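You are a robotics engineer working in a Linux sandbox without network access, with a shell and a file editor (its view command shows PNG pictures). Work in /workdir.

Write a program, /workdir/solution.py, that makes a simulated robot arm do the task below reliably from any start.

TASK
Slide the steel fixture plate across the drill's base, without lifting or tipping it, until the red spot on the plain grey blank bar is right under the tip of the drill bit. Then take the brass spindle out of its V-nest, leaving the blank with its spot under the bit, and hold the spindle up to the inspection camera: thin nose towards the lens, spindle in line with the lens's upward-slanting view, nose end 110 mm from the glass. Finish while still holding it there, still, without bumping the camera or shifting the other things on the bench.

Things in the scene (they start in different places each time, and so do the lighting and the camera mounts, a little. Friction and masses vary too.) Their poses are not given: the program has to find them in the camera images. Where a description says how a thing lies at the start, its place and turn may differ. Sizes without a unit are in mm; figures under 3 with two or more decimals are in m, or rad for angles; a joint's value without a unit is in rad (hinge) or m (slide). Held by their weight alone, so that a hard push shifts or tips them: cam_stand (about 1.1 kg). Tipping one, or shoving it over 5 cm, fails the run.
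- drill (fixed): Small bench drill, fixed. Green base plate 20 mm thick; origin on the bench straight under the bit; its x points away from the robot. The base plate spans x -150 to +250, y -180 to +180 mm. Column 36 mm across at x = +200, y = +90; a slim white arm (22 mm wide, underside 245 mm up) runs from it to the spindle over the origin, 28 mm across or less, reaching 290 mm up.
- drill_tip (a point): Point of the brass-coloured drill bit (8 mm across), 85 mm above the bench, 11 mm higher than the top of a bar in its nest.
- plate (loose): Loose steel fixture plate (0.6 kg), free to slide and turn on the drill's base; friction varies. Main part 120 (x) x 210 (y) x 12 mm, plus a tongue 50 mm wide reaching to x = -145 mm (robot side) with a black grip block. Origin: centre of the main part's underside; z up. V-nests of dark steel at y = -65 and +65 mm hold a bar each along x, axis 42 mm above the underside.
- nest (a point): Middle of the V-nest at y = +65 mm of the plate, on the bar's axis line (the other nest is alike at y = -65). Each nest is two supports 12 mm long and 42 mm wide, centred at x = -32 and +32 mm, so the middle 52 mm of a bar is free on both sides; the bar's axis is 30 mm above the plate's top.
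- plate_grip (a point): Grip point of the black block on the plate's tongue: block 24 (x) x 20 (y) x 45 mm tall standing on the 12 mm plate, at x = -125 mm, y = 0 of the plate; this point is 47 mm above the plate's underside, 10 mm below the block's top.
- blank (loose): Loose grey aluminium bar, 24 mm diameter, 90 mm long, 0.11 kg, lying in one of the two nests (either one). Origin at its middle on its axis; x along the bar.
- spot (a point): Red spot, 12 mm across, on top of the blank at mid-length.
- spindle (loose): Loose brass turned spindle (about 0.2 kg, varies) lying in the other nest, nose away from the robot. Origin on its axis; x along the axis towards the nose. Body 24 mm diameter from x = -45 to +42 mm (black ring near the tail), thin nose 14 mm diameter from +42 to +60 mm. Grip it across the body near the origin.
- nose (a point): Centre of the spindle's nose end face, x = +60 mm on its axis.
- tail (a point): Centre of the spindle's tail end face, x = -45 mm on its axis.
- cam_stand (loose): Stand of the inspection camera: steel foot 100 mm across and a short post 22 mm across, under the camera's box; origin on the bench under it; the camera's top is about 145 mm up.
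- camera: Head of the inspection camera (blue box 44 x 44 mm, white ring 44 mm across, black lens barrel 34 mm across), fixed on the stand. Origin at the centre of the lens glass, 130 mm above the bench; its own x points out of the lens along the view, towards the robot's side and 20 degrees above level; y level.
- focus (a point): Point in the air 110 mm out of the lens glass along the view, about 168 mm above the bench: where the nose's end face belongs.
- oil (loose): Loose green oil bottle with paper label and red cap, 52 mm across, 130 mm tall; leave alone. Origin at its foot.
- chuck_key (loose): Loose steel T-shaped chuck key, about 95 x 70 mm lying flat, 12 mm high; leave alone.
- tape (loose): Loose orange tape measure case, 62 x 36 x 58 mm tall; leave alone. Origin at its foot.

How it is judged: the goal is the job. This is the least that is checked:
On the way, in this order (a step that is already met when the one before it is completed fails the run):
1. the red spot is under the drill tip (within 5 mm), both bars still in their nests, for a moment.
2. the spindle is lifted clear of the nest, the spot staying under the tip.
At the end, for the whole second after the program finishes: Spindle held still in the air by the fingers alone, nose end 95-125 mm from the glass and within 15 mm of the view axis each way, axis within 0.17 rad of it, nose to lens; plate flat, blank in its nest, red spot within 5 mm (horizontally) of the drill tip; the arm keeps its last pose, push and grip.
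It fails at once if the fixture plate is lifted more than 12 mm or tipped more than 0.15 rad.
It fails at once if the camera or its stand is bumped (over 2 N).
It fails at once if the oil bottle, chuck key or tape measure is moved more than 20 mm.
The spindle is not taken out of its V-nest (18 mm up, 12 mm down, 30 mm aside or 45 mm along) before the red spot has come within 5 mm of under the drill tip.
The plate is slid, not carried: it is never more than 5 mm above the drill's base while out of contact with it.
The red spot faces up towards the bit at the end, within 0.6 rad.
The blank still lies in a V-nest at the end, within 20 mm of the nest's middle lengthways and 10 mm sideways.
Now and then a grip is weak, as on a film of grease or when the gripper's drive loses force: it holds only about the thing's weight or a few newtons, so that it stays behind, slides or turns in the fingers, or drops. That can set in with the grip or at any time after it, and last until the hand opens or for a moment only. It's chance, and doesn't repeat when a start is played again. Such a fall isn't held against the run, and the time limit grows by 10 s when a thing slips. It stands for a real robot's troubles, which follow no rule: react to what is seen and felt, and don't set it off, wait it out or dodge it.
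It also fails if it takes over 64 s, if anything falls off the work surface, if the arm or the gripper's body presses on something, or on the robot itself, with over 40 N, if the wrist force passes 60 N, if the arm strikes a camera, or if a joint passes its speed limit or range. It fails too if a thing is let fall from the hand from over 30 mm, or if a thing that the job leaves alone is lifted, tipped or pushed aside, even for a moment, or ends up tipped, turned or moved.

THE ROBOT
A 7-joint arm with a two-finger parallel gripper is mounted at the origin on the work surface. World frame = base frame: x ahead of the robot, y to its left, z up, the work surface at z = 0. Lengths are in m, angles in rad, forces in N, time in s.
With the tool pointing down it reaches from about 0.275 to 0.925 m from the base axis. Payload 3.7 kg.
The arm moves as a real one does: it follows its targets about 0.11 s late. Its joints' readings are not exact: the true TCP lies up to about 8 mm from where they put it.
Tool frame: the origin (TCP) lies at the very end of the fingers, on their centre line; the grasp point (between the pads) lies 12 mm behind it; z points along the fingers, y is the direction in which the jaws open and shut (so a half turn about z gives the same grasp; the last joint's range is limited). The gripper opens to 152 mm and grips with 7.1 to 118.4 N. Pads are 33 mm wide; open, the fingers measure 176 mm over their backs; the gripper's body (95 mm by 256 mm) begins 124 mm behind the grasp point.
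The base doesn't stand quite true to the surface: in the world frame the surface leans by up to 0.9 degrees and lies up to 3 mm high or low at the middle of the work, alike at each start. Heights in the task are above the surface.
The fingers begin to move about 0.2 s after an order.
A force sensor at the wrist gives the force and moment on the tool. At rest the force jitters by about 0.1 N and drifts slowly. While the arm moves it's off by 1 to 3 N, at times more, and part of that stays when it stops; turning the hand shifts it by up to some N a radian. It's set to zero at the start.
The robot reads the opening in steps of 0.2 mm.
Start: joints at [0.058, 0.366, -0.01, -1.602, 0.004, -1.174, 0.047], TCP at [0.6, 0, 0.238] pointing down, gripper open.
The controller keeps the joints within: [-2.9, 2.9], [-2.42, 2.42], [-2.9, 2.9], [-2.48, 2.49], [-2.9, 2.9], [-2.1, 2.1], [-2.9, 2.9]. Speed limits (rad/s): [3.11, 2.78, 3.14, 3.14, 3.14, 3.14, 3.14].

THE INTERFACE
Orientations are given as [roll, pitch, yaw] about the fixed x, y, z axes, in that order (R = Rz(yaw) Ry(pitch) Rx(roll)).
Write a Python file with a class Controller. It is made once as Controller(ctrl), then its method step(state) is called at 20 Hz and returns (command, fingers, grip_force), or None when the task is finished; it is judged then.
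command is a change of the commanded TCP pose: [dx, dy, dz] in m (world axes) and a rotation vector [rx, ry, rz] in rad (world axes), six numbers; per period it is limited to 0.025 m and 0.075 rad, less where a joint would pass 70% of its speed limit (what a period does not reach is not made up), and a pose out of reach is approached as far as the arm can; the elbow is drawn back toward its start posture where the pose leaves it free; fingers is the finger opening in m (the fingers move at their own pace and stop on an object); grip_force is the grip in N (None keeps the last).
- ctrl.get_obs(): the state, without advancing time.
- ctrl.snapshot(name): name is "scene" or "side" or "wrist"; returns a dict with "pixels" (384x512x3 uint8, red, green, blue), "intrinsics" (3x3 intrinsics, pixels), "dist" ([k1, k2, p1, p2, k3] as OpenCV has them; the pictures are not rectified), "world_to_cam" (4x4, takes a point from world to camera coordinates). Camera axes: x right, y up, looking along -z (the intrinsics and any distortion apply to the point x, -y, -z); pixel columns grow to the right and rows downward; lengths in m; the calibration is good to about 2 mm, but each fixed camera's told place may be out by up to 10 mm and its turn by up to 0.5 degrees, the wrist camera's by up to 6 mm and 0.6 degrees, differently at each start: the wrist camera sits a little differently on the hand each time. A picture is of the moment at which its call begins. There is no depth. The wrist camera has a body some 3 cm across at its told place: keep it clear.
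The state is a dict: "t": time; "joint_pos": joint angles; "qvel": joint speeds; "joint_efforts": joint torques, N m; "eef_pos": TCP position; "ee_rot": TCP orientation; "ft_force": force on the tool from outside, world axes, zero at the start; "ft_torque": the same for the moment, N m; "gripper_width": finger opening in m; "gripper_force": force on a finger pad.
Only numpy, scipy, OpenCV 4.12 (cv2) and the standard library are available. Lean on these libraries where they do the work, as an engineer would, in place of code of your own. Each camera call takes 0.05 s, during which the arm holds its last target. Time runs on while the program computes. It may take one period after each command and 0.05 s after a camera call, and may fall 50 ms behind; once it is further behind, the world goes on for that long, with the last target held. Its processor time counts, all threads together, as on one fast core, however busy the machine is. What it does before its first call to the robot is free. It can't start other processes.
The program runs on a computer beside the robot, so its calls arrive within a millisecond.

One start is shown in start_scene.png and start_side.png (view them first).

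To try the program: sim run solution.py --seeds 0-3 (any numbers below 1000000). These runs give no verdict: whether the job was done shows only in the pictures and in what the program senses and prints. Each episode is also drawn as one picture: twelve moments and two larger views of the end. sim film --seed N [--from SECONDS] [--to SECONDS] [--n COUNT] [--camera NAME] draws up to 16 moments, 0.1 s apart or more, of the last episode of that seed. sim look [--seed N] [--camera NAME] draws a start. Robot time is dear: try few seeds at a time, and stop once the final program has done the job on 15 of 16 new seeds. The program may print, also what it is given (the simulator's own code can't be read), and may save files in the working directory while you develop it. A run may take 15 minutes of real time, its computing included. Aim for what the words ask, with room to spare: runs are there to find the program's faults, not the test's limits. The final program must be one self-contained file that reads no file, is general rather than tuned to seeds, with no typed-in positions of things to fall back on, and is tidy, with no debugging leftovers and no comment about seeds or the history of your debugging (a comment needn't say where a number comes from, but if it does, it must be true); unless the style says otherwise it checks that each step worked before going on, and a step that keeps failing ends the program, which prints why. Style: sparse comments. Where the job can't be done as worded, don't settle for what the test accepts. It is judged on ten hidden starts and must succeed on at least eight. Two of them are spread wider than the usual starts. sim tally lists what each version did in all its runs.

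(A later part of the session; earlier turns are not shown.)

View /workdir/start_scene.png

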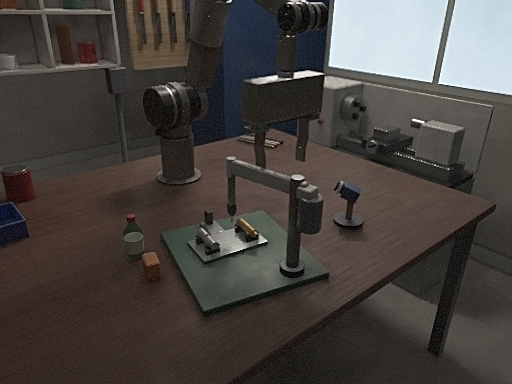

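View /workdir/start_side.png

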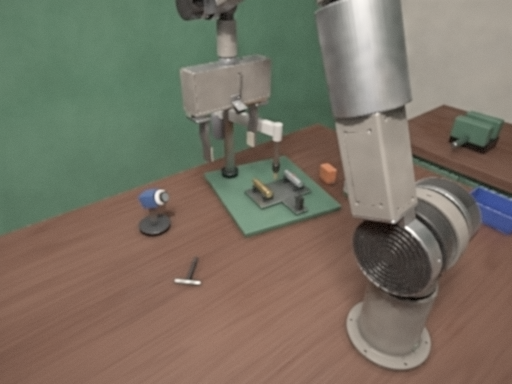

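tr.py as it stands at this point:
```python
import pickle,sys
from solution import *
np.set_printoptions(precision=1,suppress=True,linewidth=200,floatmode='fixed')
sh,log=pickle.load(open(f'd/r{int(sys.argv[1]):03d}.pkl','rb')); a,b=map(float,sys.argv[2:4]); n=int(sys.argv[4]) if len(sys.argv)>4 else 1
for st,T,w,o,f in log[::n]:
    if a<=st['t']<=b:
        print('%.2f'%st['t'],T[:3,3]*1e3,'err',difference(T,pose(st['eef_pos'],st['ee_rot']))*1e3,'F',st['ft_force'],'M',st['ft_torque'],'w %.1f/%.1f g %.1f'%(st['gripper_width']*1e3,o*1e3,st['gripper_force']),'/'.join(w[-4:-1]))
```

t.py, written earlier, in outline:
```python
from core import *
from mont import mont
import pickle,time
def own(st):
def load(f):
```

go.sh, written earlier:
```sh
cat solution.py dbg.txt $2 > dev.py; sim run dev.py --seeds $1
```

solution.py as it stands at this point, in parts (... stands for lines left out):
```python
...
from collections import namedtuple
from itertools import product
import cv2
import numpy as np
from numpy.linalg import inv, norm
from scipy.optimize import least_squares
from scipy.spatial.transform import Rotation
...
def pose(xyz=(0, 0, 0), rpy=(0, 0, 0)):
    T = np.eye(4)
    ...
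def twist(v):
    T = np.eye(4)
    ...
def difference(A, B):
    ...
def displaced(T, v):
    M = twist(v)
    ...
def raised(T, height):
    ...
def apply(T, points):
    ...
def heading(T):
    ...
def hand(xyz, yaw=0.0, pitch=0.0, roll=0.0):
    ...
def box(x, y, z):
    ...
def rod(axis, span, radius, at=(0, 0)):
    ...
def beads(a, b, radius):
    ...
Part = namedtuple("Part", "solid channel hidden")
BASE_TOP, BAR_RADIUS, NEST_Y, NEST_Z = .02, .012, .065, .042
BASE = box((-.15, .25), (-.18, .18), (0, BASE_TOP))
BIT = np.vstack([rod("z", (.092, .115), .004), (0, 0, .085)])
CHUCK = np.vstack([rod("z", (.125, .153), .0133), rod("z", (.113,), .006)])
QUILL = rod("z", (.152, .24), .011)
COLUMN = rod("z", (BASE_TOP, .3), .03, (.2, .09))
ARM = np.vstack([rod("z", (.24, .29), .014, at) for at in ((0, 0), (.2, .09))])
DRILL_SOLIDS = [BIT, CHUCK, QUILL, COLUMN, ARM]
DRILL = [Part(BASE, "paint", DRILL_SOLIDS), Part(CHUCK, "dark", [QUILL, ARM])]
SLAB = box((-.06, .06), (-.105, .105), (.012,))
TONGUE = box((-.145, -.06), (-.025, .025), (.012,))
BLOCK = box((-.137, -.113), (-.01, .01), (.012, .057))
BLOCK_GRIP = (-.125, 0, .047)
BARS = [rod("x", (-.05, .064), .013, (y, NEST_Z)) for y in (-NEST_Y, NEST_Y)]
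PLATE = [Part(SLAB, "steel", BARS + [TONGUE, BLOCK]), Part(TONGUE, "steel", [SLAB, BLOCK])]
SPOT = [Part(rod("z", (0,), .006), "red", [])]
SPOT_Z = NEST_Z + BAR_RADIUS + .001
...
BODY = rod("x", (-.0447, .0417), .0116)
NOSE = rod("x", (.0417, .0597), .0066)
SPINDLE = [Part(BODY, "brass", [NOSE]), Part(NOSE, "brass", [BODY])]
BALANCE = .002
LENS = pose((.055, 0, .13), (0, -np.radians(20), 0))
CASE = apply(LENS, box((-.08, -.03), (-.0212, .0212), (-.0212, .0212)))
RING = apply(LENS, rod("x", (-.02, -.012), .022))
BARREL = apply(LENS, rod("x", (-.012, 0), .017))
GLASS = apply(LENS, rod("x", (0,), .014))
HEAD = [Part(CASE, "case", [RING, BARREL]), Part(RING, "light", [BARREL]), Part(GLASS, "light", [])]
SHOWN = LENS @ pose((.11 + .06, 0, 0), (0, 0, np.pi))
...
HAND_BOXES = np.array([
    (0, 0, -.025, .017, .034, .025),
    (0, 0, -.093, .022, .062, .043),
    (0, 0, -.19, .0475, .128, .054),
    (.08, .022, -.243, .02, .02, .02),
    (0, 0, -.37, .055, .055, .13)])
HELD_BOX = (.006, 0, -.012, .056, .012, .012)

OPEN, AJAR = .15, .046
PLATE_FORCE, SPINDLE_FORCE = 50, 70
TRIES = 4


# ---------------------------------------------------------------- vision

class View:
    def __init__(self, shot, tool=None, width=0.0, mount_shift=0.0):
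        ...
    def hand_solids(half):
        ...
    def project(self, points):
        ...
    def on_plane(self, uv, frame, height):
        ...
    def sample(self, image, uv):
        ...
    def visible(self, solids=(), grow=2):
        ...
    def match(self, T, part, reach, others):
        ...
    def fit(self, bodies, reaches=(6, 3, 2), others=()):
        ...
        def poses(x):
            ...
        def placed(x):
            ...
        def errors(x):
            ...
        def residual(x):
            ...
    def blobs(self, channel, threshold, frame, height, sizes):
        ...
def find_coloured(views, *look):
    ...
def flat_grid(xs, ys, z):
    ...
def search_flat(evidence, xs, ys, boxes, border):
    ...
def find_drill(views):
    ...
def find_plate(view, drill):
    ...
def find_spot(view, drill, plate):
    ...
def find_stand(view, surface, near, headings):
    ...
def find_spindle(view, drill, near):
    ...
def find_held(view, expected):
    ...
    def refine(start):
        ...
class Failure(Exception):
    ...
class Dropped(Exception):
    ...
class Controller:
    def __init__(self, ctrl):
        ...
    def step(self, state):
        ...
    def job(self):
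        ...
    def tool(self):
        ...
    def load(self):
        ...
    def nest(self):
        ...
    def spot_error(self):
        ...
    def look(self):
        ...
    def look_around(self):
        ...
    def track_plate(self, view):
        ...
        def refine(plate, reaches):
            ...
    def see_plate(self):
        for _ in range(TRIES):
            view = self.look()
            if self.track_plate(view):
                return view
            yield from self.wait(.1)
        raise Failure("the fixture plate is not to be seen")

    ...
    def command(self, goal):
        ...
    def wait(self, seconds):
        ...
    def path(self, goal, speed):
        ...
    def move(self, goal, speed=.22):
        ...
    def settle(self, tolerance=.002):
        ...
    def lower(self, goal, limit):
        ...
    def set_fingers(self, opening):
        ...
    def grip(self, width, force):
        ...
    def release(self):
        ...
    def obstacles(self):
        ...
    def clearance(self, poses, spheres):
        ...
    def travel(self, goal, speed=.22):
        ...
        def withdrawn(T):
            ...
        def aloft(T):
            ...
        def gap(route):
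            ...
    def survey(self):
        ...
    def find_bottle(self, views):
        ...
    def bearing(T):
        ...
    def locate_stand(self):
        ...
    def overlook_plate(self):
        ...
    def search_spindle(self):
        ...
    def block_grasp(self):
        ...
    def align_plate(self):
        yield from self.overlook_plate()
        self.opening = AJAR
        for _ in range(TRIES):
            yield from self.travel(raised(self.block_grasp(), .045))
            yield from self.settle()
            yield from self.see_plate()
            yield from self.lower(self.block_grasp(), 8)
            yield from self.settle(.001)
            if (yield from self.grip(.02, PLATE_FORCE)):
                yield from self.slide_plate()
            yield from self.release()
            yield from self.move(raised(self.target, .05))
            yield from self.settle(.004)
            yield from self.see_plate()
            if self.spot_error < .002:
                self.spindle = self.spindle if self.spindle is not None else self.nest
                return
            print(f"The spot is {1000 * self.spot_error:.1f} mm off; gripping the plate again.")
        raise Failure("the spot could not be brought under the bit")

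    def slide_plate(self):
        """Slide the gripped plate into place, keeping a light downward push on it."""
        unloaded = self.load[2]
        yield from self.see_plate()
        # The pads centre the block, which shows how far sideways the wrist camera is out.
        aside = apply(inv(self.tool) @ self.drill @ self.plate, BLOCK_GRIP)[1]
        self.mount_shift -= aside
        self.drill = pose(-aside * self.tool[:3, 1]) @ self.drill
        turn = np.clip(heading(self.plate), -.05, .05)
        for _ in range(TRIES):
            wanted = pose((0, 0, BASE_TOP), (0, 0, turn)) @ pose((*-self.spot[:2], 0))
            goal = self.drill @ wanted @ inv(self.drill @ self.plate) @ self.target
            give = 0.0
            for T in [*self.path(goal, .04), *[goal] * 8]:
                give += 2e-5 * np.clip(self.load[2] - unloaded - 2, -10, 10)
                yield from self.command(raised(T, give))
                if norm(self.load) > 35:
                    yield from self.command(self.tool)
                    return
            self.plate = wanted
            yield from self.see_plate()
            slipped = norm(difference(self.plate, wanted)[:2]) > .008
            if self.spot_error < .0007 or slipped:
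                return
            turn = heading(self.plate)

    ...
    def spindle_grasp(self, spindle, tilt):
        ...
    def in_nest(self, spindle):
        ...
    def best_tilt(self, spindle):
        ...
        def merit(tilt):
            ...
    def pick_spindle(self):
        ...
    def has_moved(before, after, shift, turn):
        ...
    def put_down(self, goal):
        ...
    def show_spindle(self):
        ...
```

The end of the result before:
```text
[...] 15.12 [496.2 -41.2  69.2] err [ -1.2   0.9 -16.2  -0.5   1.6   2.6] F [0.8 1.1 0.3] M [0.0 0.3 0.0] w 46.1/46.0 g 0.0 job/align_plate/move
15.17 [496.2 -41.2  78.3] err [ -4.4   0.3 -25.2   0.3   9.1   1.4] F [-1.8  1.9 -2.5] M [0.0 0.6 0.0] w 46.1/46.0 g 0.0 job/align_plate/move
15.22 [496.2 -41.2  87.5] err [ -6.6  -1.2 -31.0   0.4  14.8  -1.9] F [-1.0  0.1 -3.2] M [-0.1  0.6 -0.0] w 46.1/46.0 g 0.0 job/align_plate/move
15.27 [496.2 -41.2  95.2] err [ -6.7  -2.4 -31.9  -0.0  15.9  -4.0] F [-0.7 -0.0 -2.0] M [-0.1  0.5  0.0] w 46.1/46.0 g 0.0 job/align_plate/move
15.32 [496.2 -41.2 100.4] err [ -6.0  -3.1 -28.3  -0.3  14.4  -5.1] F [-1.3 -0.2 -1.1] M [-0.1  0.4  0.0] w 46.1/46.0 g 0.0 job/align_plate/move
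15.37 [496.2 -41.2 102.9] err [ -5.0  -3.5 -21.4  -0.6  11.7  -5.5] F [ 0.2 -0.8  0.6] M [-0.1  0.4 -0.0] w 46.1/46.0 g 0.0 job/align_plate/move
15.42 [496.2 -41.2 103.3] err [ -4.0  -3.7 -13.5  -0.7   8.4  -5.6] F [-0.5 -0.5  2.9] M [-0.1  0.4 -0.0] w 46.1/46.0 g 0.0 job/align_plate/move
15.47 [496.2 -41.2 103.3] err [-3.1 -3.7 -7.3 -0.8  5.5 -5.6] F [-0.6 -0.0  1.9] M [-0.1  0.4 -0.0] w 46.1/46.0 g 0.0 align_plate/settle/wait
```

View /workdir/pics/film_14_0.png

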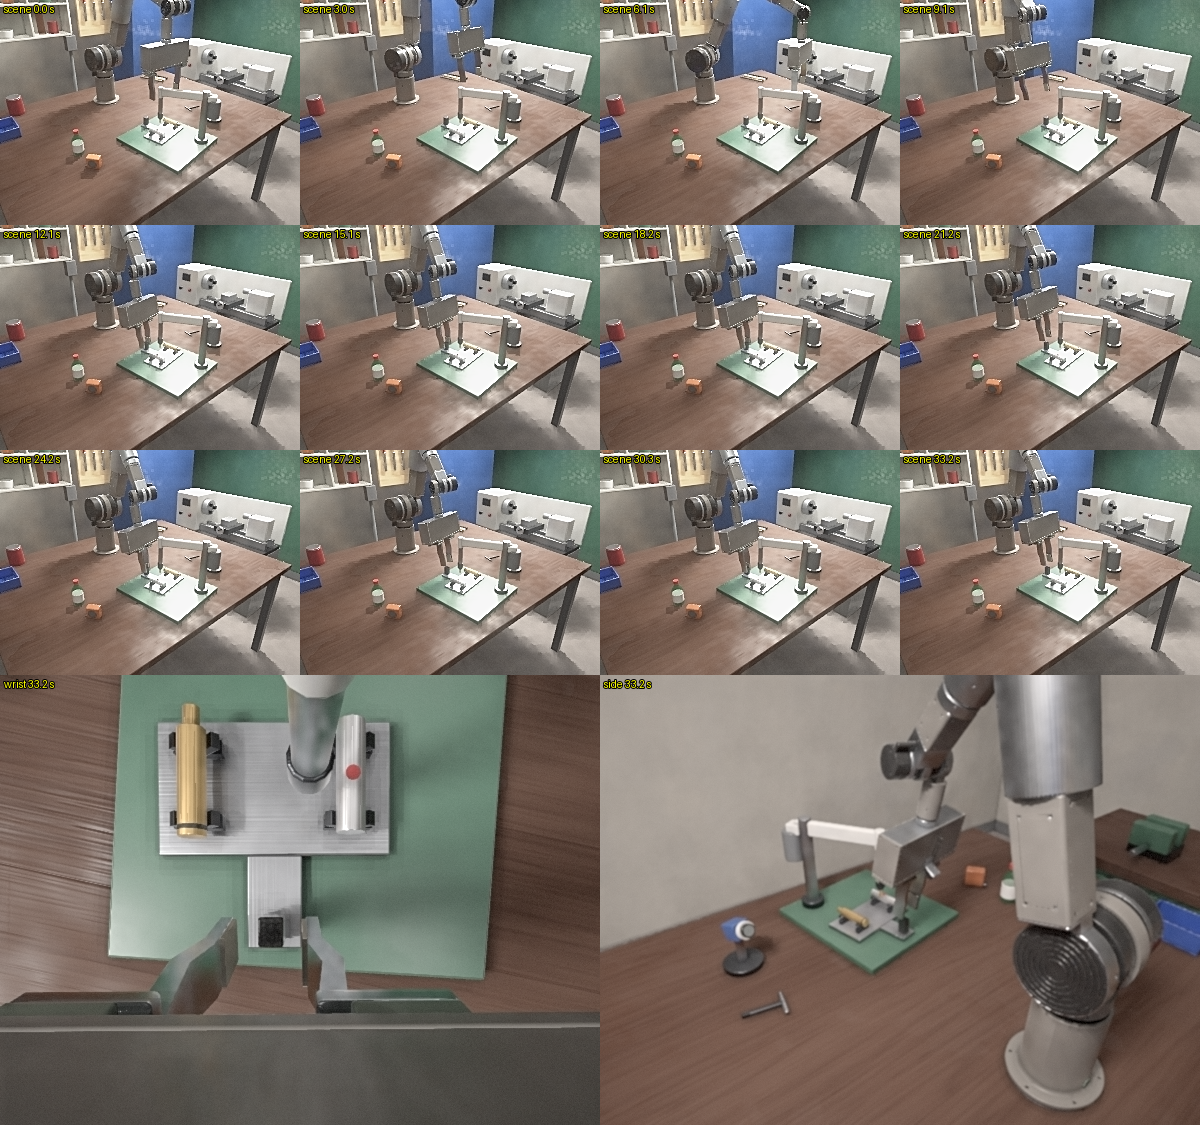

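```bash
cd /workdir; python3 - <<'E'
s=open('solution.py').read()
s=s.replace("PLATE_FORCE, SPINDLE_FORCE = 50, 70","PLATE_FORCE, SPINDLE_FORCE = 16, 70")
a=s.index("        for _ in range(TRIES):\n            wanted = pose((0, 0, BASE_TOP)"); b=s.index("            self.plate = wanted")
s=s[:a]+'''        give = 0.0
        for _ in range(TRIES):
            wanted = pose((0, 0, BASE_TOP), (0, 0, turn)) @ pose((*-self.spot[:2], 0))
            self.target = raised(self.target, -give)
            goal = self.drill @ wanted @ inv(self.drill @ self.plate) @ self.target
            steps = [*self.path(goal, .025), *[goal] * 8]
            self.target = raised(self.target, give)
            for T in steps:
                give = np.clip(give + 3e-5 * np.clip(self.load[2] - unloaded, -2, 10), -.001, .0015)
                yield from self.command(raised(T, give))
                if norm(self.load) > 35:
                    yield from self.command(self.tool)
                    return
'''+s[b:]
s=s.replace('''        unloaded = self.load[2]
        yield from self.see_plate()
''','''        yield from self.see_plate()
''').replace("def slide_plate(self):","def slide_plate(self, unloaded):").replace("yield from self.slide_plate()","yield from self.slide_plate(unloaded)").replace('''            if (yield from self.grip(.02, PLATE''','''            unloaded = self.load[2]
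            if (yield from self.grip(.02, PLATE''')
s=s.replace("keeping a light downward push on it","giving way vertically so as not to press on it")
open('solution.py','w').write(s)
E
sh go.sh 0; python3 tr.py 1 13.5 20 2
```

```text
seed 0: ran (31.0 s, 0.2 s of it while the program computed)
  peaks (forces smoothed over 0.04 s; joint_speed as a share of its limit): {'wrist_N': 21.51, 'joint_speed': 0.44}
  printed:
       stand [0.6733 0.348  0.0051] -2.900 q 0.97
       stand [0.6721 0.3492 0.004 ] -2.899 q 0.99
       9.8 plate True D [ 0.6077 -0.0387  0.0014] 0.14 P [0.0123 0.0232] 0.069 spot [ 16.2 -41.5] seen ms 0.0
       10.8 plate True D [ 0.6085 -0.0393  0.0012] 0.14 P [0.0123 0.0232] 0.073 spot [ 16.9 -42.4] seen ms 0.0
       13.8 plate True D [ 0.6088 -0.0395  0.0012] 0.15 P [0.0123 0.0233] 0.073 spot [ 16.8 -42.3] seen ms 0.0
       16.2 plate True D [ 0.609  -0.0391  0.0009] 0.14 P [-0.0041  0.0659] 0.053 spot [0.3 0.3] seen ms -0.3
       17.6 plate True D [ 0.6086 -0.0389  0.0008] 0.14 P [-0.004   0.0659] 0.054 spot [0.4 0.3] seen ms -0.3
       tilt [ 0.1 -0.3] gap 0.026 bottle [-0.2127 -0.3436]
       19.4 plate True D [ 0.609  -0.038   0.0025] 0.14 P [-0.0049  0.0657] 0.054 spot [-0.6  0.2] seen ms -0.3
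       held [-0.0011 -0.0001 -0.0138] pitch 0.124 q 1.00 exp [-0.001   0.     -0.0164] 0.100
       24.4 plate True D [ 0.6092 -0.038   0.0024] 0.14 P [-0.0051  0.0678] 0.055 spot [-0.5  2.1] seen ms -0.3
       held [-0.0017 -0.0007 -0.0091] pitch 0.194 q 0.94 exp [-0.0011 -0.0001 -0.0138] 0.124
       held [-0.0018 -0.0008 -0.0081] pitch 0.204 q 0.90 exp [-0.0017 -0.0007 -0.0091] 0.194
    The spindle has shifted in the fingers; making up for it.
       held [-0.0016 -0.0008 -0.0086] pitch 0.188 q 0.94 exp [-0.0018 -0.0008 -0.0081] 0.204
       held [-0.0016 -0.0008 -0.0085] pitch 0.178 q 0.93 exp [-0.0016 -0.0008 -0.0086] 0.188
    Done: the spot is under the bit and the spindle is held up to the camera.
       end t 29.5 log 1 q4min -2.25 q6max -0.37
seed 0 drawn, picture: /workdir/pics/film_15_0.png
1 run
13.55 [495.9 -40.8  53.8] err [-0.3  0.1 -0.4  0.4  1.0 -1.6] F [-2.1  0.3  4.1] M [-0.1  0.6 -0.0] w 20.1/0.0 g 10.0 align_plate/grip/wait
13.65 [495.9 -40.8  53.8] err [-0.2 -0.1 -0.4 -0.5  1.1 -0.2] F [-0.7  0.6  1.8] M [-0.0  0.4 -0.0] w 19.9/0.0 g 16.0 align_plate/grip/wait
13.75 [495.9 -40.8  53.8] err [-0.2 -0.2 -0.4 -0.7  1.1  0.2] F [-0.9  0.6  2.3] M [-0.0  0.4 -0.0] w 19.9/0.0 g 16.0 align_plate/grip/wait
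13.85 [495.9 -40.8  53.8] err [-0.2 -0.2 -0.5 -0.9  1.2  0.4] F [-0.9  0.7  2.7] M [ 0.0  0.4 -0.0] w 19.9/0.0 g 16.0 job/align_plate/slide_plate
14.00 [495.8 -40.7  54.0] err [-0.1 -0.4 -0.7 -1.0  1.2  0.7] F [-0.9  0.9  3.0] M [ 0.1  0.4 -0.0] w 19.9/0.0 g 16.0 job/align_plate/slide_plate
14.10 [495.5 -40.1  54.1] err [ 0.2 -1.0 -0.8 -1.1  1.2  0.8] F [-0.5  1.2  2.1] M [0.1 0.3 0.0] w 19.9/0.0 g 16.0 job/align_plate/slide_plate
14.20 [494.9 -39.0  54.3] err [ 0.8 -2.2 -0.9 -1.1  1.2  0.6] F [1.0 2.1 3.9] M [ 0.4 -0.2  0.2] w 19.9/0.0 g 16.0 job/align_plate/slide_plate
14.30 [494.0 -37.2  54.9] err [ 1.7 -4.0 -1.6 -1.0  0.7 -0.6] F [-2.0  5.4 20.5] M [ 1.4 -0.5  0.6] w 19.9/0.0 g 16.0 job/align_plate/slide_plate
14.40 [492.8 -34.9  55.2] err [ 2.9 -6.3 -1.9 -1.3  0.2 -1.9] F [ 1.2 -1.0 11.5] M [-0.2 -0.6  0.1] w 19.9/0.0 g 16.0 job/align_plate/slide_plate
14.50 [491.3 -31.9  55.2] err [ 3.3 -7.0 -1.9 -0.5  0.7 -2.8] F [ 0.9 -2.4 10.1] M [-0.9 -0.4 -0.4] w 19.9/0.0 g 16.0 job/align_plate/slide_plate
14.60 [489.5 -28.5  55.2] err [ 3.7 -7.0 -1.9  0.2  1.2 -1.0] F [ 0.8 -1.9  8.9] M [-0.8 -0.4 -0.3] w 19.9/0.0 g 16.0 job/align_plate/slide_plate
14.70 [487.5 -24.6  55.1] err [ 4.0 -7.6 -2.0  0.2  1.3 -0.8] F [ 1.1 -2.2  8.2] M [-0.8 -0.4 -0.4] w 19.9/0.0 g 16.0 job/align_plate/slide_plate
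14.80 [485.5 -20.6  55.1] err [ 4.1 -8.0 -2.0  0.2  1.5 -0.7] F [ 1.0 -2.3  8.6] M [-0.8 -0.4 -0.4] w 19.9/0.0 g 16.0 job/align_plate/slide_plate
14.90 [483.4 -16.5  55.1] err [ 4.1 -8.1 -2.0  0.2  1.7 -0.5] F [ 0.5 -2.5  7.4] M [-0.8 -0.4 -0.4] w 19.9/0.0 g 16.0 job/align_plate/slide_plate
15.00 [481.4 -12.6  55.0] err [ 3.9 -7.9 -2.1  0.2  1.9 -0.5] F [ 0.5 -2.3  6.9] M [-0.8 -0.3 -0.4] w 19.9/0.0 g 16.0 job/align_plate/slide_plate
15.10 [479.5  -8.9  55.0] err [ 3.6 -7.5 -2.1  0.2  2.2 -0.5] F [ 0.6 -1.3  7.3] M [-0.7 -0.3 -0.3] w 19.9/0.0 g 16.0 job/align_plate/slide_plate
15.20 [477.8  -5.7  55.0] err [ 3.2 -6.8 -2.2  0.2  2.4 -0.6] F [ 0.9 -2.1  6.3] M [-0.7 -0.3 -0.3] w 19.9/0.0 g 16.0 job/align_plate/slide_plate
15.30 [476.4  -3.0  54.9] err [ 2.8 -6.0 -2.2  0.2  2.6 -0.9] F [ 0.6 -1.9  5.7] M [-0.7 -0.3 -0.3] w 19.9/0.0 g 16.0 job/align_plate/slide_plate
15.40 [475.4  -1.0  54.9] err [ 2.2 -5.0 -2.2  0.2  2.8 -1.2] F [ 0.7 -1.9  5.8] M [-0.7 -0.2 -0.3] w 19.9/0.0 g 16.0 job/align_plate/slide_plate
15.50 [474.7   0.4  54.9] err [ 1.7 -4.0 -2.3  0.1  2.9 -1.5] F [ 0.7 -1.9  5.7] M [-0.7 -0.2 -0.3] w 19.9/0.0 g 16.0 job/align_plate/slide_plate
15.60 [474.2   1.3  54.9] err [ 1.1 -3.1 -2.3  0.1  3.0 -1.9] F [ 1.1 -2.1  5.3] M [-0.7 -0.2 -0.3] w 19.9/0.0 g 16.0 job/align_plate/slide_plate
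15.70 [474.1   1.6  54.9] err [ 0.7 -2.3 -2.3  0.1  3.0 -2.3] F [ 1.0 -1.6  5.2] M [-0.7 -0.2 -0.3] w 19.9/0.0 g 16.0 job/align_plate/slide_plate
15.80 [474.0   1.7  54.9] err [ 0.4 -1.7 -2.3  0.0  3.1 -2.5] F [ 1.6 -1.3  3.1] M [-0.6 -0.3 -0.3] w 19.9/0.0 g 16.0 job/align_plate/slide_plate
15.90 [474.0   1.7  54.8] err [-0.3 -1.4 -2.1 -0.2  3.5 -2.0] F [ 0.6 -0.2 -3.2] M [-0.4  0.2 -0.1] w 19.9/0.0 g 16.0 job/align_plate/slide_plate
16.00 [474.0   1.7  54.7] err [-0.6 -1.2 -1.5 -0.6  2.8 -1.6] F [ 0.2 -0.6 -3.6] M [-0.5  0.5 -0.2] w 19.9/0.0 g 16.0 job/align_plate/slide_plate
16.10 [474.0   1.7  54.6] err [-0.6 -0.8 -0.9 -0.8  1.9 -0.9] F [ 0.1 -0.6 -4.5] M [-0.5  0.8 -0.2] w 19.9/0.0 g 16.0 job/align_plate/slide_plate
16.20 [474.0   1.7  54.4] err [-0.5 -0.4 -0.5 -0.9  1.4  0.1] F [-0.2 -0.7 -5.0] M [-0.5  0.9 -0.2] w 19.9/0.0 g 16.0 job/align_plate/slide_plate
16.35 [474.0   1.7  54.4] err [-0.4 -0.1 -0.3 -0.9  1.1  0.8] F [-0.4 -0.6 -4.7] M [-0.5  0.9 -0.2] w 19.9/46.0 g 16.0 release/set_fingers/wait
16.45 [474.0   1.7  54.4] err [-0.4 -0.1 -0.3 -0.9  0.9  0.9] F [-0.7 -0.6 -4.7] M [-0.5  0.9 -0.2] w 19.9/46.0 g 16.0 release/set_fingers/wait
16.55 [474.0   1.7  54.4] err [-0.3 -0.0 -0.1 -0.9  0.6  0.9] F [-1.0  0.3 -0.0] M [-0.0  0.5  0.0] w 24.8/46.0 g 0.0 release/set_fingers/wait
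16.65 [474.0   1.7  54.4] err [-0.1 -0.2  0.1 -1.5  0.2  2.0] F [0.1 0.4 0.3] M [-0.0  0.4  0.0] w 41.6/46.0 g 0.0 release/set_fingers/wait
16.75 [474.0   1.7  54.4] err [-0.1 -0.3  0.1 -1.5  0.2  1.5] F [-0.5  0.4  0.0] M [-0.0  0.4  0.0] w 45.5/46.0 g 0.0 release/set_fingers/wait
16.85 [474.0   1.7  54.4] err [-0.1 -0.3  0.1 -1.4  0.2  1.3] F [-0.6  0.2 -0.1] M [-0.0  0.5 -0.0] w 45.9/46.0 g 0.0 release/set_fingers/wait
16.95 [474.0   1.7  57.3] err [-0.1 -0.3 -2.8 -1.4  0.2  1.1] F [-0.4  0.0 -0.1] M [-0.1  0.5  0.0] w 46.1/46.0 g 0.0 job/align_plate/move
17.05 [474.0   1.7  70.3] err [  0.1  -0.4 -15.2  -1.6  -0.7   0.5] F [ 1.5 -0.5 -0.6] M [-0.1  0.3 -0.0] w 46.1/46.0 g 0.0 job/align_plate/move
17.15 [474.0   1.7  88.6] err [ -5.4  -0.7 -28.3  -1.8   8.8   0.2] F [-1.8  0.9 -1.6] M [-0.1  0.6 -0.0] w 46.1/46.0 g 0.0 job/align_plate/move
17.25 [474.0   1.7 101.5] err [ -6.3  -1.0 -25.8  -1.8   9.8  -0.3] F [-0.7 -0.3  0.1] M [-0.1  0.5  0.0] w 46.1/46.0 g 0.0 job/align_plate/move
17.35 [474.0   1.7 104.4] err [ -4.2  -0.9 -11.1  -1.4   3.6  -0.0] F [-0.4 -0.1  1.1] M [-0.0  0.4  0.0] w 46.1/46.0 g 0.0 job/align_plate/move
17.45 [474.0   1.7 104.4] err [-2.5 -0.6 -1.4 -0.7 -1.1  0.4] F [-0.7 -0.1  1.2] M [-0.1  0.4 -0.0] w 46.1/46.0 g 0.0 align_plate/settle/wait
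17.55 [474.0   1.7 104.4] err [-1.7 -0.5  0.1 -0.8 -0.8  0.3] F [-0.4  0.2 -0.2] M [-0.1  0.4  0.0] w 46.1/46.0 g 0.0 align_plate/settle/wait
17.70 [471.6   1.3 105.9] err [ 1.5 -0.2 -0.8 -1.0 -1.1  0.2] F [-0.8  0.1 -0.3] M [-0.1  0.4 -0.0] w 46.1/46.0 g 0.0 pick_spindle/travel/move
17.80 [460.6  -0.2 112.6] err [12.2  1.1 -7.5 -1.5  0.1  0.3] F [ 0.1  0.3 -0.2] M [-0.0  0.4 -0.0] w 46.1/46.0 g 0.0 pick_spindle/travel/move
17.90 [445.0  -2.4 122.0] err [ 25.3   3.0 -13.3  -2.2  -0.4   1.6] F [ 3.0  1.4 -1.4] M [-0.0  0.1  0.0] w 46.1/46.0 g 0.0 pick_spindle/travel/move
18.00 [434.0  -4.0 128.7] err [ 23.2   2.6 -11.5  -2.2  -0.4   1.5] F [-1.3  1.1 -1.1] M [-0.1  0.5  0.0] w 46.1/46.0 g 0.0 pick_spindle/travel/move
18.10 [431.6  -4.3 130.2] err [12.3  0.9 -3.1 -1.3 -3.8  0.9] F [-2.5 -0.4  1.0] M [-0.1  0.6 -0.0] w 46.1/46.0 g 0.0 pick_spindle/travel/move
18.20 [433.0  -3.3 129.8] err [ 3.7 -1.0  2.6  2.8 -7.4  0.8] F [-2.1 -0.9  0.5] M [-0.1  0.6 -0.0] w 46.1/46.0 g 0.0 pick_spindle/travel/move
18.30 [441.4   2.5 127.5] err [-6.4 -6.8  5.1 18.9 -8.3 -0.2] F [-0.9 -0.8 -0.1] M [-0.1  0.6 -0.0] w 46.1/46.0 g 0.0 pick_spindle/travel/move
18.40 [458.9  14.6 122.7] err [-23.9 -17.2   8.3  45.6  -7.1  -4.3] F [-0.8 -1.4  1.4] M [-0.2  0.5 -0.0] w 46.1/46.0 g 0.0 pick_spindle/travel/move
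18.50 [484.1  32.0 115.8] err [-42.2 -27.3  10.4  70.8  -1.3  -6.9] F [-4.2 -2.4 -0.3] M [-0.2  0.8 -0.0] w 46.1/46.0 g 0.0 pick_spindle/travel/move
18.60 [512.9  51.9 107.9] err [-48.5 -32.6  13.2  87.3  -5.7  -4.9] F [-4.4 -0.1  0.1] M [-0.1  0.6 -0.0] w 46.1/46.0 g 0.0 pick_spindle/travel/move
18.70 [540.5  71.0 100.4] err [-46.2 -31.7  13.8  90.7 -10.7  -0.5] F [ 0.5 -0.7  0.0] M [ 0.2  0.4 -0.0] w 46.1/46.0 g 0.0 pick_spindle/travel/move
18.80 [562.2  86.1  94.4] err [-39.7 -26.0  11.0  76.4  -6.6   2.7] F [0.2 2.8 1.0] M [0.4 0.3 0.0] w 46.1/46.0 g 0.0 pick_spindle/travel/move
18.90 [575.1  95.0  90.9] err [-27.9 -16.6   6.2  50.5  -1.9   5.0] F [ 1.6  2.3 -0.8] M [0.7 0.2 0.1] w 46.1/46.0 g 0.0 pick_spindle/travel/move
19.00 [579.5  98.0  89.7] err [-14.9  -6.6   1.2  22.4   2.5   5.9] F [ 1.2  0.8 -1.5] M [0.8 0.2 0.1] w 46.1/46.0 g 0.0 pick_spindle/travel/move
19.10 [579.7  98.1  89.6] err [-6.5 -0.7 -1.6  4.4  5.0  5.3] F [ 0.6  1.5 -1.2] M [0.8 0.2 0.1] w 46.1/46.0 g 0.0 pick_spindle/settle/wait
19.20 [579.7  98.1  89.6] err [-3.4 -0.3 -0.6 -0.2  3.5  2.4] F [-0.6 -0.1  0.4] M [0.6 0.3 0.0] w 46.1/46.0 g 0.0 pick_spindle/settle/wait
19.30 [579.7  98.1  89.6] err [-2.3 -0.8  0.3 -1.0  2.0  0.9] F [-0.8 -0.0 -0.5] M [ 0.6  0.4 -0.0] w 46.1/46.0 g 0.0 job/pick_spindle
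19.40 [579.5  97.8  88.8] err [-1.2 -0.1  1.5 -0.8  1.0  1.3] F [-0.7 -0.3 -1.1] M [ 0.6  0.4 -0.0] w 46.1/46.0 g 0.0 job/pick_spindle/move
19.55 [578.1  95.6  82.7] err [ 1.1  2.5  8.2 -1.3  2.3  3.7] F [-0.8  0.0 -0.5] M [ 0.6  0.4 -0.0] w 46.1/46.0 g 0.0 job/pick_spindle/move
19.65 [578.0  95.3  81.8] err [ 3.1  3.0  7.4 -0.5 -1.2  2.1] F [0.5 1.2 0.8] M [0.6 0.3 0.0] w 46.1/46.0 g 0.0 job/pick_spindle/lower
19.75 [578.1  95.0  80.8] err [ 3.5  2.3  4.4  0.1 -3.5  1.4] F [-0.7 -0.3 -0.7] M [ 0.6  0.4 -0.0] w 46.1/46.0 g 0.0 job/pick_spindle/lower
19.85 [578.6  94.2  77.9] err [ 1.3  2.1  4.7 -1.0 -1.2  1.2] F [-0.8 -0.3 -0.8] M [ 0.6  0.4 -0.0] w 46.1/46.0 g 0.0 job/pick_spindle/lower
19.95 [579.4  92.8  73.1] err [ 0.2  3.6  7.3 -0.5 -1.3  2.8] F [-0.5 -0.5  0.4] M [ 0.6  0.4 -0.0] w 46.1/46.0 g 0.0 job/pick_spindle/lower
```

```bash
cd /workdir; python3 tr.py 1 20 29.6 3; cat > sv.py <<'E'
import pickle,sys
from solution import *
from t import draw,mont
def load(k):
    sh,log=pickle.load(open(f'd/r{k:03d}.pkl','rb')); V=[]
    for n,st,s,m in sh:
        v=View(s,pose(st['eef_pos'],st['ee_rot']) if n=='wrist' else None,st['gripper_width'],m['ms']); v.m=m; v.t=st['t']; v.n=n; V.append(v)
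    return V
if __name__=='__main__':
    V=load(int(sys.argv[1])); I=[]
    for v in V:
        if v.m['held'] is not None and v.n=='wrist':
            H,q=find_held(v,v.m['held']); T=v.tool@H
            pads=[apply(v.tool,box((-.0165,.0165),(s*.012,s*.016),(0,-.033))) for s in(-1,1)]
            I+=[draw(v,[],T[:3,3],(80,180),4),draw(v,[apply(T,BODY),apply(T,NOSE)]+pads,T[:3,3],(80,180),4)]
    mont(I[:6],6)
E
python3 sv.py 1
```

View /workdir/m.png

View /workdir/pics/film_15_0.png

```text
20.10 [581.0  90.1  63.6] err [-1.0  5.4  9.7 -0.1 -0.7  4.8] F [ 0.0 -0.6 -0.2] M [ 0.6  0.4 -0.0] w 46.1/46.0 g 0.0 job/pick_spindle/lower
20.25 [582.5  87.5  54.8] err [-1.3  3.5  8.6 -1.1  0.4  2.6] F [-0.5 -0.1 -0.5] M [ 0.6  0.4 -0.0] w 46.1/46.0 g 0.0 job/pick_spindle/lower
20.40 [583.4  86.0  49.7] err [-1.0  1.2  4.6 -1.8  1.4  0.6] F [-0.3  0.0 -0.3] M [ 0.6  0.4 -0.0] w 46.1/46.0 g 0.0 job/pick_spindle/lower
20.55 [583.6  85.7  48.6] err [-0.3 -0.3  0.5 -1.7  1.5 -0.0] F [-0.2 -0.2 -0.9] M [0.6 0.4 0.0] w 46.1/46.0 g 0.0 job/pick_spindle/lower
20.70 [583.6  85.7  48.6] err [ 0.2 -0.6 -0.2 -1.4  0.6 -0.1] F [-0.0  0.3 -0.5] M [0.6 0.4 0.0] w 46.1/46.0 g 0.0 job/pick_spindle/lower
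20.85 [583.6  85.7  48.6] err [ 0.3 -1.0 -0.1 -1.6  0.2 -0.6] F [-0.3  0.1 -0.0] M [ 0.6  0.4 -0.0] w 46.1/46.0 g 0.0 pick_spindle/settle/wait
21.00 [583.6  85.7  48.6] err [ 0.4 -1.3  0.1 -1.8  0.0 -1.0] F [-0.5  0.1 -0.3] M [0.6 0.4 0.0] w 46.1/46.0 g 0.0 job/pick_spindle
21.15 [583.6  85.7  48.6] err [ 0.4 -1.6  0.1 -2.1 -0.0 -0.6] F [-0.2  0.3 -0.3] M [ 0.6  0.4 -0.0] w 46.1/46.0 g 0.0 job/pick_spindle
21.30 [583.6  85.7  48.6] err [ 0.5 -1.7  0.2 -2.3  0.1  0.3] F [-0.4  0.5 -0.4] M [ 0.6  0.4 -0.0] w 46.1/46.0 g 0.0 job/pick_spindle
21.45 [583.6  85.7  48.6] err [ 0.6 -1.9  0.2 -2.5  0.2  0.8] F [-0.3  0.3 -0.2] M [0.6 0.4 0.0] w 46.1/46.0 g 0.0 job/pick_spindle
21.60 [583.6  85.7  48.6] err [ 0.1 -1.5 -0.0 -0.7  0.5 -1.6] F [-0.1  0.3 -0.3] M [0.6 0.4 0.0] w 46.1/46.0 g 0.0 job/pick_spindle
21.75 [583.6  85.7  48.6] err [-0.2 -1.2 -0.1 -0.0  0.6 -2.1] F [ 0.0  0.8 -0.5] M [0.6 0.3 0.0] w 46.1/46.0 g 0.0 job/pick_spindle
21.90 [583.6  85.7  48.6] err [-0.5  0.2 -0.1  0.3  0.7 -0.2] F [-0.3  0.2 -0.2] M [ 0.6  0.4 -0.0] w 46.1/44.0 g 0.0 pick_spindle/grip/wait
22.05 [583.6  85.7  48.6] err [-0.7  1.0 -0.1  0.4  0.8  0.9] F [-0.4  0.2 -0.2] M [ 0.6  0.4 -0.0] w 46.1/38.0 g 0.0 pick_spindle/grip/wait
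22.20 [583.6  85.7  48.6] err [-0.8  1.1 -0.1  0.4  0.8  1.2] F [-0.2  0.2  0.1] M [0.6 0.3 0.0] w 43.0/32.0 g 0.0 pick_spindle/grip/wait
22.35 [583.6  85.7  48.6] err [-1.2  0.9 -0.8 -0.4  2.1  1.1] F [-0.4  0.4 -0.6] M [0.6 0.4 0.0] w 37.1/26.0 g 0.0 pick_spindle/grip/wait
22.50 [583.6  85.7  48.6] err [-0.9  1.1 -0.9  0.2  1.3  1.4] F [-0.2  0.3 -0.3] M [ 0.6  0.4 -0.0] w 31.1/0.0 g 0.0 grip/set_fingers/wait
22.65 [583.6  85.7  48.6] err [-0.9  0.8 -0.8  0.0  1.2  1.0] F [-0.3 -1.2  1.1] M [ 0.1  0.2 -0.1] w 25.2/0.0 g 1.0 grip/set_fingers/wait
22.80 [583.6  85.7  48.6] err [-0.9  0.7 -0.7 -0.1  1.2  1.3] F [-0.6  0.4  0.6] M [ 0.6  0.4 -0.0] w 23.8/0.0 g 10.0 grip/set_fingers/wait
22.95 [583.6  85.7  48.6] err [-0.9  0.7 -0.8  0.2  1.3  0.9] F [ 0.5 -1.5  3.1] M [-0.1 -0.1 -0.0] w 23.1/0.0 g 70.0 pick_spindle/grip/wait
23.10 [583.6  85.7  48.6] err [-1.0  0.7 -0.7  0.3  1.4  0.8] F [ 0.7 -1.4  1.1] M [0.1 0.0 0.0] w 23.1/0.0 g 70.0 pick_spindle/grip/wait
23.25 [583.6  85.7  49.6] err [-1.2  1.0 -1.6  0.3  1.4  1.2] F [ 0.1 -1.4 -0.1] M [ 0.2  0.2 -0.0] w 23.1/0.0 g 70.0 job/pick_spindle/move
23.40 [583.6  85.7  55.9] err [-0.6  1.6 -7.7  0.9  0.8  2.1] F [-0.8 -1.1 -1.3] M [ 0.4  0.5 -0.1] w 23.1/0.0 g 70.0 job/pick_spindle/move
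23.55 [583.6  85.7  60.5] err [-1.1  0.8 -9.4 -2.5  4.8  1.9] F [-0.0  0.0 -3.3] M [ 0.7  0.5 -0.0] w 23.1/0.0 g 70.0 job/pick_spindle/move
23.70 [583.3  86.2  61.7] err [ 0.0  0.5 -3.6 -1.1  1.6  1.3] F [-1.1  0.2 -1.6] M [0.7 0.4 0.0] w 23.1/0.0 g 70.0 job/pick_spindle/move
23.85 [581.1  90.0  71.3] err [ 1.9 -3.5 -9.8 -0.8  0.9  0.1] F [ 0.3 -0.2 -3.1] M [ 0.7  0.4 -0.0] w 23.1/0.0 g 70.0 job/pick_spindle/move
24.00 [577.9  95.5  84.9] err [  2.5  -6.2 -14.0  -1.8   2.1  -0.3] F [-0.7 -0.3 -3.2] M [ 0.8  0.5 -0.0] w 23.1/0.0 g 70.0 job/pick_spindle/move
24.15 [576.4  98.0  91.2] err [ 2.0 -3.2 -5.3 -0.3 -1.5  0.1] F [-0.8  0.8 -1.2] M [ 0.8  0.5 -0.0] w 23.1/0.0 g 70.0 job/pick_spindle/move
24.30 [576.4  98.0  91.3] err [ 0.8  1.0  1.2  1.7 -2.9  1.5] F [-0.1  0.4 -1.7] M [0.8 0.5 0.0] w 23.1/0.0 g 70.0 pick_spindle/settle/wait
24.45 [576.3  98.1  91.4] err [ 0.2  2.1  0.9  2.0 -1.6  1.8] F [-0.5 -0.2 -2.2] M [ 0.7  0.5 -0.0] w 23.1/0.0 g 70.0 show_spindle/travel/move
24.65 [574.3 101.5  92.8] err [ 1.7 -0.5 -0.9 -1.4 -7.0  2.5] F [-0.4  0.1 -2.1] M [0.7 0.4 0.0] w 23.1/0.0 g 70.0 show_spindle/travel/move
24.80 [567.2 114.0  98.2] err [  5.2  -9.2  -6.5 -14.8 -19.8   3.6] F [-0.8 -1.1 -2.9] M [ 0.6  0.4 -0.0] w 23.1/0.0 g 70.0 show_spindle/travel/move
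24.95 [553.9 136.8 108.1] err [ 10.9 -18.7 -11.4 -25.7 -38.2   5.9] F [ 0.0 -0.5 -3.3] M [0.6 0.3 0.0] w 23.1/0.0 g 70.0 show_spindle/travel/move
25.10 [535.8 168.3 121.7] err [ 16.2 -27.6 -14.5 -34.6 -55.4   5.6] F [-0.4 -0.3 -3.4] M [ 0.6  0.2 -0.0] w 23.1/0.0 g 70.0 show_spindle/travel/move
25.25 [515.2 204.0 137.1] err [ 19.0 -32.0 -16.1 -38.9 -65.0   5.7] F [ 1.4 -2.8 -1.8] M [0.5 0.1 0.0] w 23.1/0.0 g 70.0 show_spindle/travel/move
25.40 [495.0 238.8 152.2] err [ 18.8 -31.2 -15.6 -37.7 -64.8   5.9] F [-1.3  1.0 -1.8] M [ 0.5 -0.1  0.0] w 23.1/0.0 g 70.0 show_spindle/travel/move
25.55 [478.3 267.8 164.7] err [ 15.6 -25.2 -13.2 -31.2 -54.8   6.0] F [ 0.5 -0.1 -2.9] M [ 0.4 -0.2  0.0] w 23.1/0.0 g 70.0 show_spindle/travel/move
25.70 [467.1 287.3 173.1] err [ 10.4 -15.6  -8.2 -20.0 -39.1   6.2] F [-1.9  0.3 -1.4] M [ 0.4 -0.3 -0.0] w 23.1/0.0 g 70.0 show_spindle/travel/move
25.85 [461.8 296.3 177.0] err [  4.6  -5.0  -2.1  -6.6 -22.0   7.6] F [-0.5  0.4 -1.3] M [ 0.3 -0.4 -0.0] w 23.1/0.0 g 70.0 show_spindle/travel/move
26.00 [460.9 297.9 177.7] err [ 0.8  1.5  2.1  2.6 -8.8  6.5] F [-0.9  0.6 -1.4] M [ 0.2 -0.5 -0.0] w 23.1/0.0 g 70.0 show_spindle/travel/move
26.15 [460.9 297.9 177.7] err [ 0.2  1.9  2.6  3.6 -4.5  2.8] F [-0.2 -0.3 -2.0] M [ 0.2 -0.5  0.0] w 23.1/0.0 g 70.0 show_spindle/settle/wait
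26.30 [460.9 297.9 177.7] err [ 0.1  1.4  0.9  2.2 -1.6  1.0] F [-0.4  0.2 -2.6] M [ 0.2 -0.5  0.0] w 23.1/0.0 g 70.0 job/show_spindle
26.45 [460.9 297.9 177.7] err [-0.0  1.5  0.0  1.8 -0.1  0.3] F [-0.5 -0.1 -2.2] M [ 0.2 -0.5  0.0] w 23.1/0.0 g 70.0 job/show_spindle
26.60 [460.9 297.9 177.7] err [-0.0  1.6 -0.1  2.0  0.3 -0.1] F [-0.7 -0.0 -2.0] M [ 0.2 -0.5  0.0] w 23.1/0.0 g 70.0 job/show_spindle
26.75 [460.9 297.9 177.7] err [-0.0  1.8 -0.2  2.3  0.5 -0.4] F [-0.6 -0.1 -2.2] M [ 0.2 -0.5  0.0] w 23.1/0.0 g 70.0 job/show_spindle
26.90 [460.9 297.9 177.7] err [-0.0  1.9 -0.2  2.5  0.7 -0.7] F [-0.7 -0.2 -2.1] M [ 0.2 -0.5  0.0] w 23.1/0.0 g 70.0 job/show_spindle
27.05 [460.9 297.9 177.7] err [ 0.0  2.0 -0.2  2.8  0.9 -1.0] F [-0.7 -0.1 -2.1] M [ 0.2 -0.5  0.0] w 23.1/0.0 g 70.0 job/show_spindle
27.20 [460.9 297.9 177.7] err [ 0.5  1.3 -0.2  1.3 -0.1 -0.1] F [-0.8 -0.1 -2.0] M [ 0.2 -0.5  0.0] w 23.1/0.0 g 70.0 job/show_spindle
27.35 [460.9 297.9 177.7] err [ 1.0  0.7 -0.2  0.1 -0.9  0.5] F [-0.3  0.2 -2.4] M [ 0.2 -0.6  0.0] w 23.1/0.0 g 70.0 job/show_spindle
27.50 [460.9 297.9 177.7] err [ 1.0  0.4 -0.3 -0.5 -0.8  0.8] F [-0.4  0.5 -1.3] M [ 0.2 -0.5  0.0] w 23.1/0.0 g 70.0 job/show_spindle
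27.70 [460.9 297.9 177.7] err [-0.5 -0.7 -1.3 -2.4  1.7  0.8] F [-0.5  0.2 -2.2] M [ 0.2 -0.5  0.0] w 23.1/0.0 g 70.0 job/show_spindle/wait
27.85 [460.9 297.9 177.7] err [-0.7 -0.9 -1.5 -2.8  2.2  0.9] F [-0.7  0.2 -2.1] M [ 0.2 -0.5  0.0] w 23.1/0.0 g 70.0 job/show_spindle/wait
28.05 [461.5 297.9 178.8] err [-1.5 -1.1 -2.8 -7.3 19.1  0.8] F [ 0.0  0.9 -2.1] M [ 0.3 -0.6  0.0] w 23.1/0.0 g 70.0 show_spindle/travel/move
28.20 [463.0 297.8 182.0] err [ -3.5  -3.2  -5.0 -16.3  52.3  -1.4] F [ 0.1 -1.0 -3.1] M [ 0.0 -0.6  0.0] w 23.1/0.0 g 70.0 show_spindle/travel/move
28.35 [463.6 297.8 183.2] err [-2.0 -2.3 -1.5 -6.2 23.1 -1.1] F [-1.0  0.4 -2.2] M [ 0.1 -0.4  0.0] w 23.1/0.0 g 70.0 show_spindle/travel/move
28.50 [463.6 297.8 183.2] err [-0.9 -1.7  1.8 -0.5  1.0 -0.4] F [-0.9 -0.2 -1.5] M [ 0.1 -0.3  0.0] w 23.1/0.0 g 70.0 show_spindle/settle/wait
28.65 [463.6 297.8 183.2] err [-0.4 -1.0  1.6 -0.0 -1.4  0.3] F [-0.1  0.0 -2.3] M [ 0.1 -0.3  0.0] w 23.1/0.0 g 70.0 job/show_spindle
28.80 [463.6 297.8 183.2] err [-0.4 -0.7  1.6  0.1 -2.0  0.7] F [-0.2  0.2 -2.1] M [ 0.1 -0.3  0.0] w 23.1/0.0 g 70.0 job/show_spindle
28.95 [463.6 297.8 183.2] err [-0.4 -0.6  1.6  0.2 -2.4  0.9] F [-0.3  0.3 -2.2] M [ 0.1 -0.3  0.0] w 23.1/0.0 g 70.0 job/show_spindle
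29.10 [463.6 297.8 183.2] err [-0.5 -0.6  0.9 -0.4 -1.5  0.9] F [ 0.2  0.4 -1.6] M [ 0.1 -0.4  0.0] w 23.1/0.0 g 70.0 job/show_spindle
29.30 [463.6 297.8 183.2] err [-0.8 -0.9 -1.1 -2.5  1.6  0.9] F [-0.5  0.1 -2.2] M [ 0.1 -0.3  0.0] w 23.1/0.0 g 70.0 job/show_spindle/wait
29.45 [463.6 297.8 183.2] err [-0.9 -0.9 -1.4 -2.9  2.1  0.9] F [-0.5  0.2 -2.1] M [ 0.1 -0.3  0.0] w 23.1/0.0 g 70.0 job/show_spindle/wait
```

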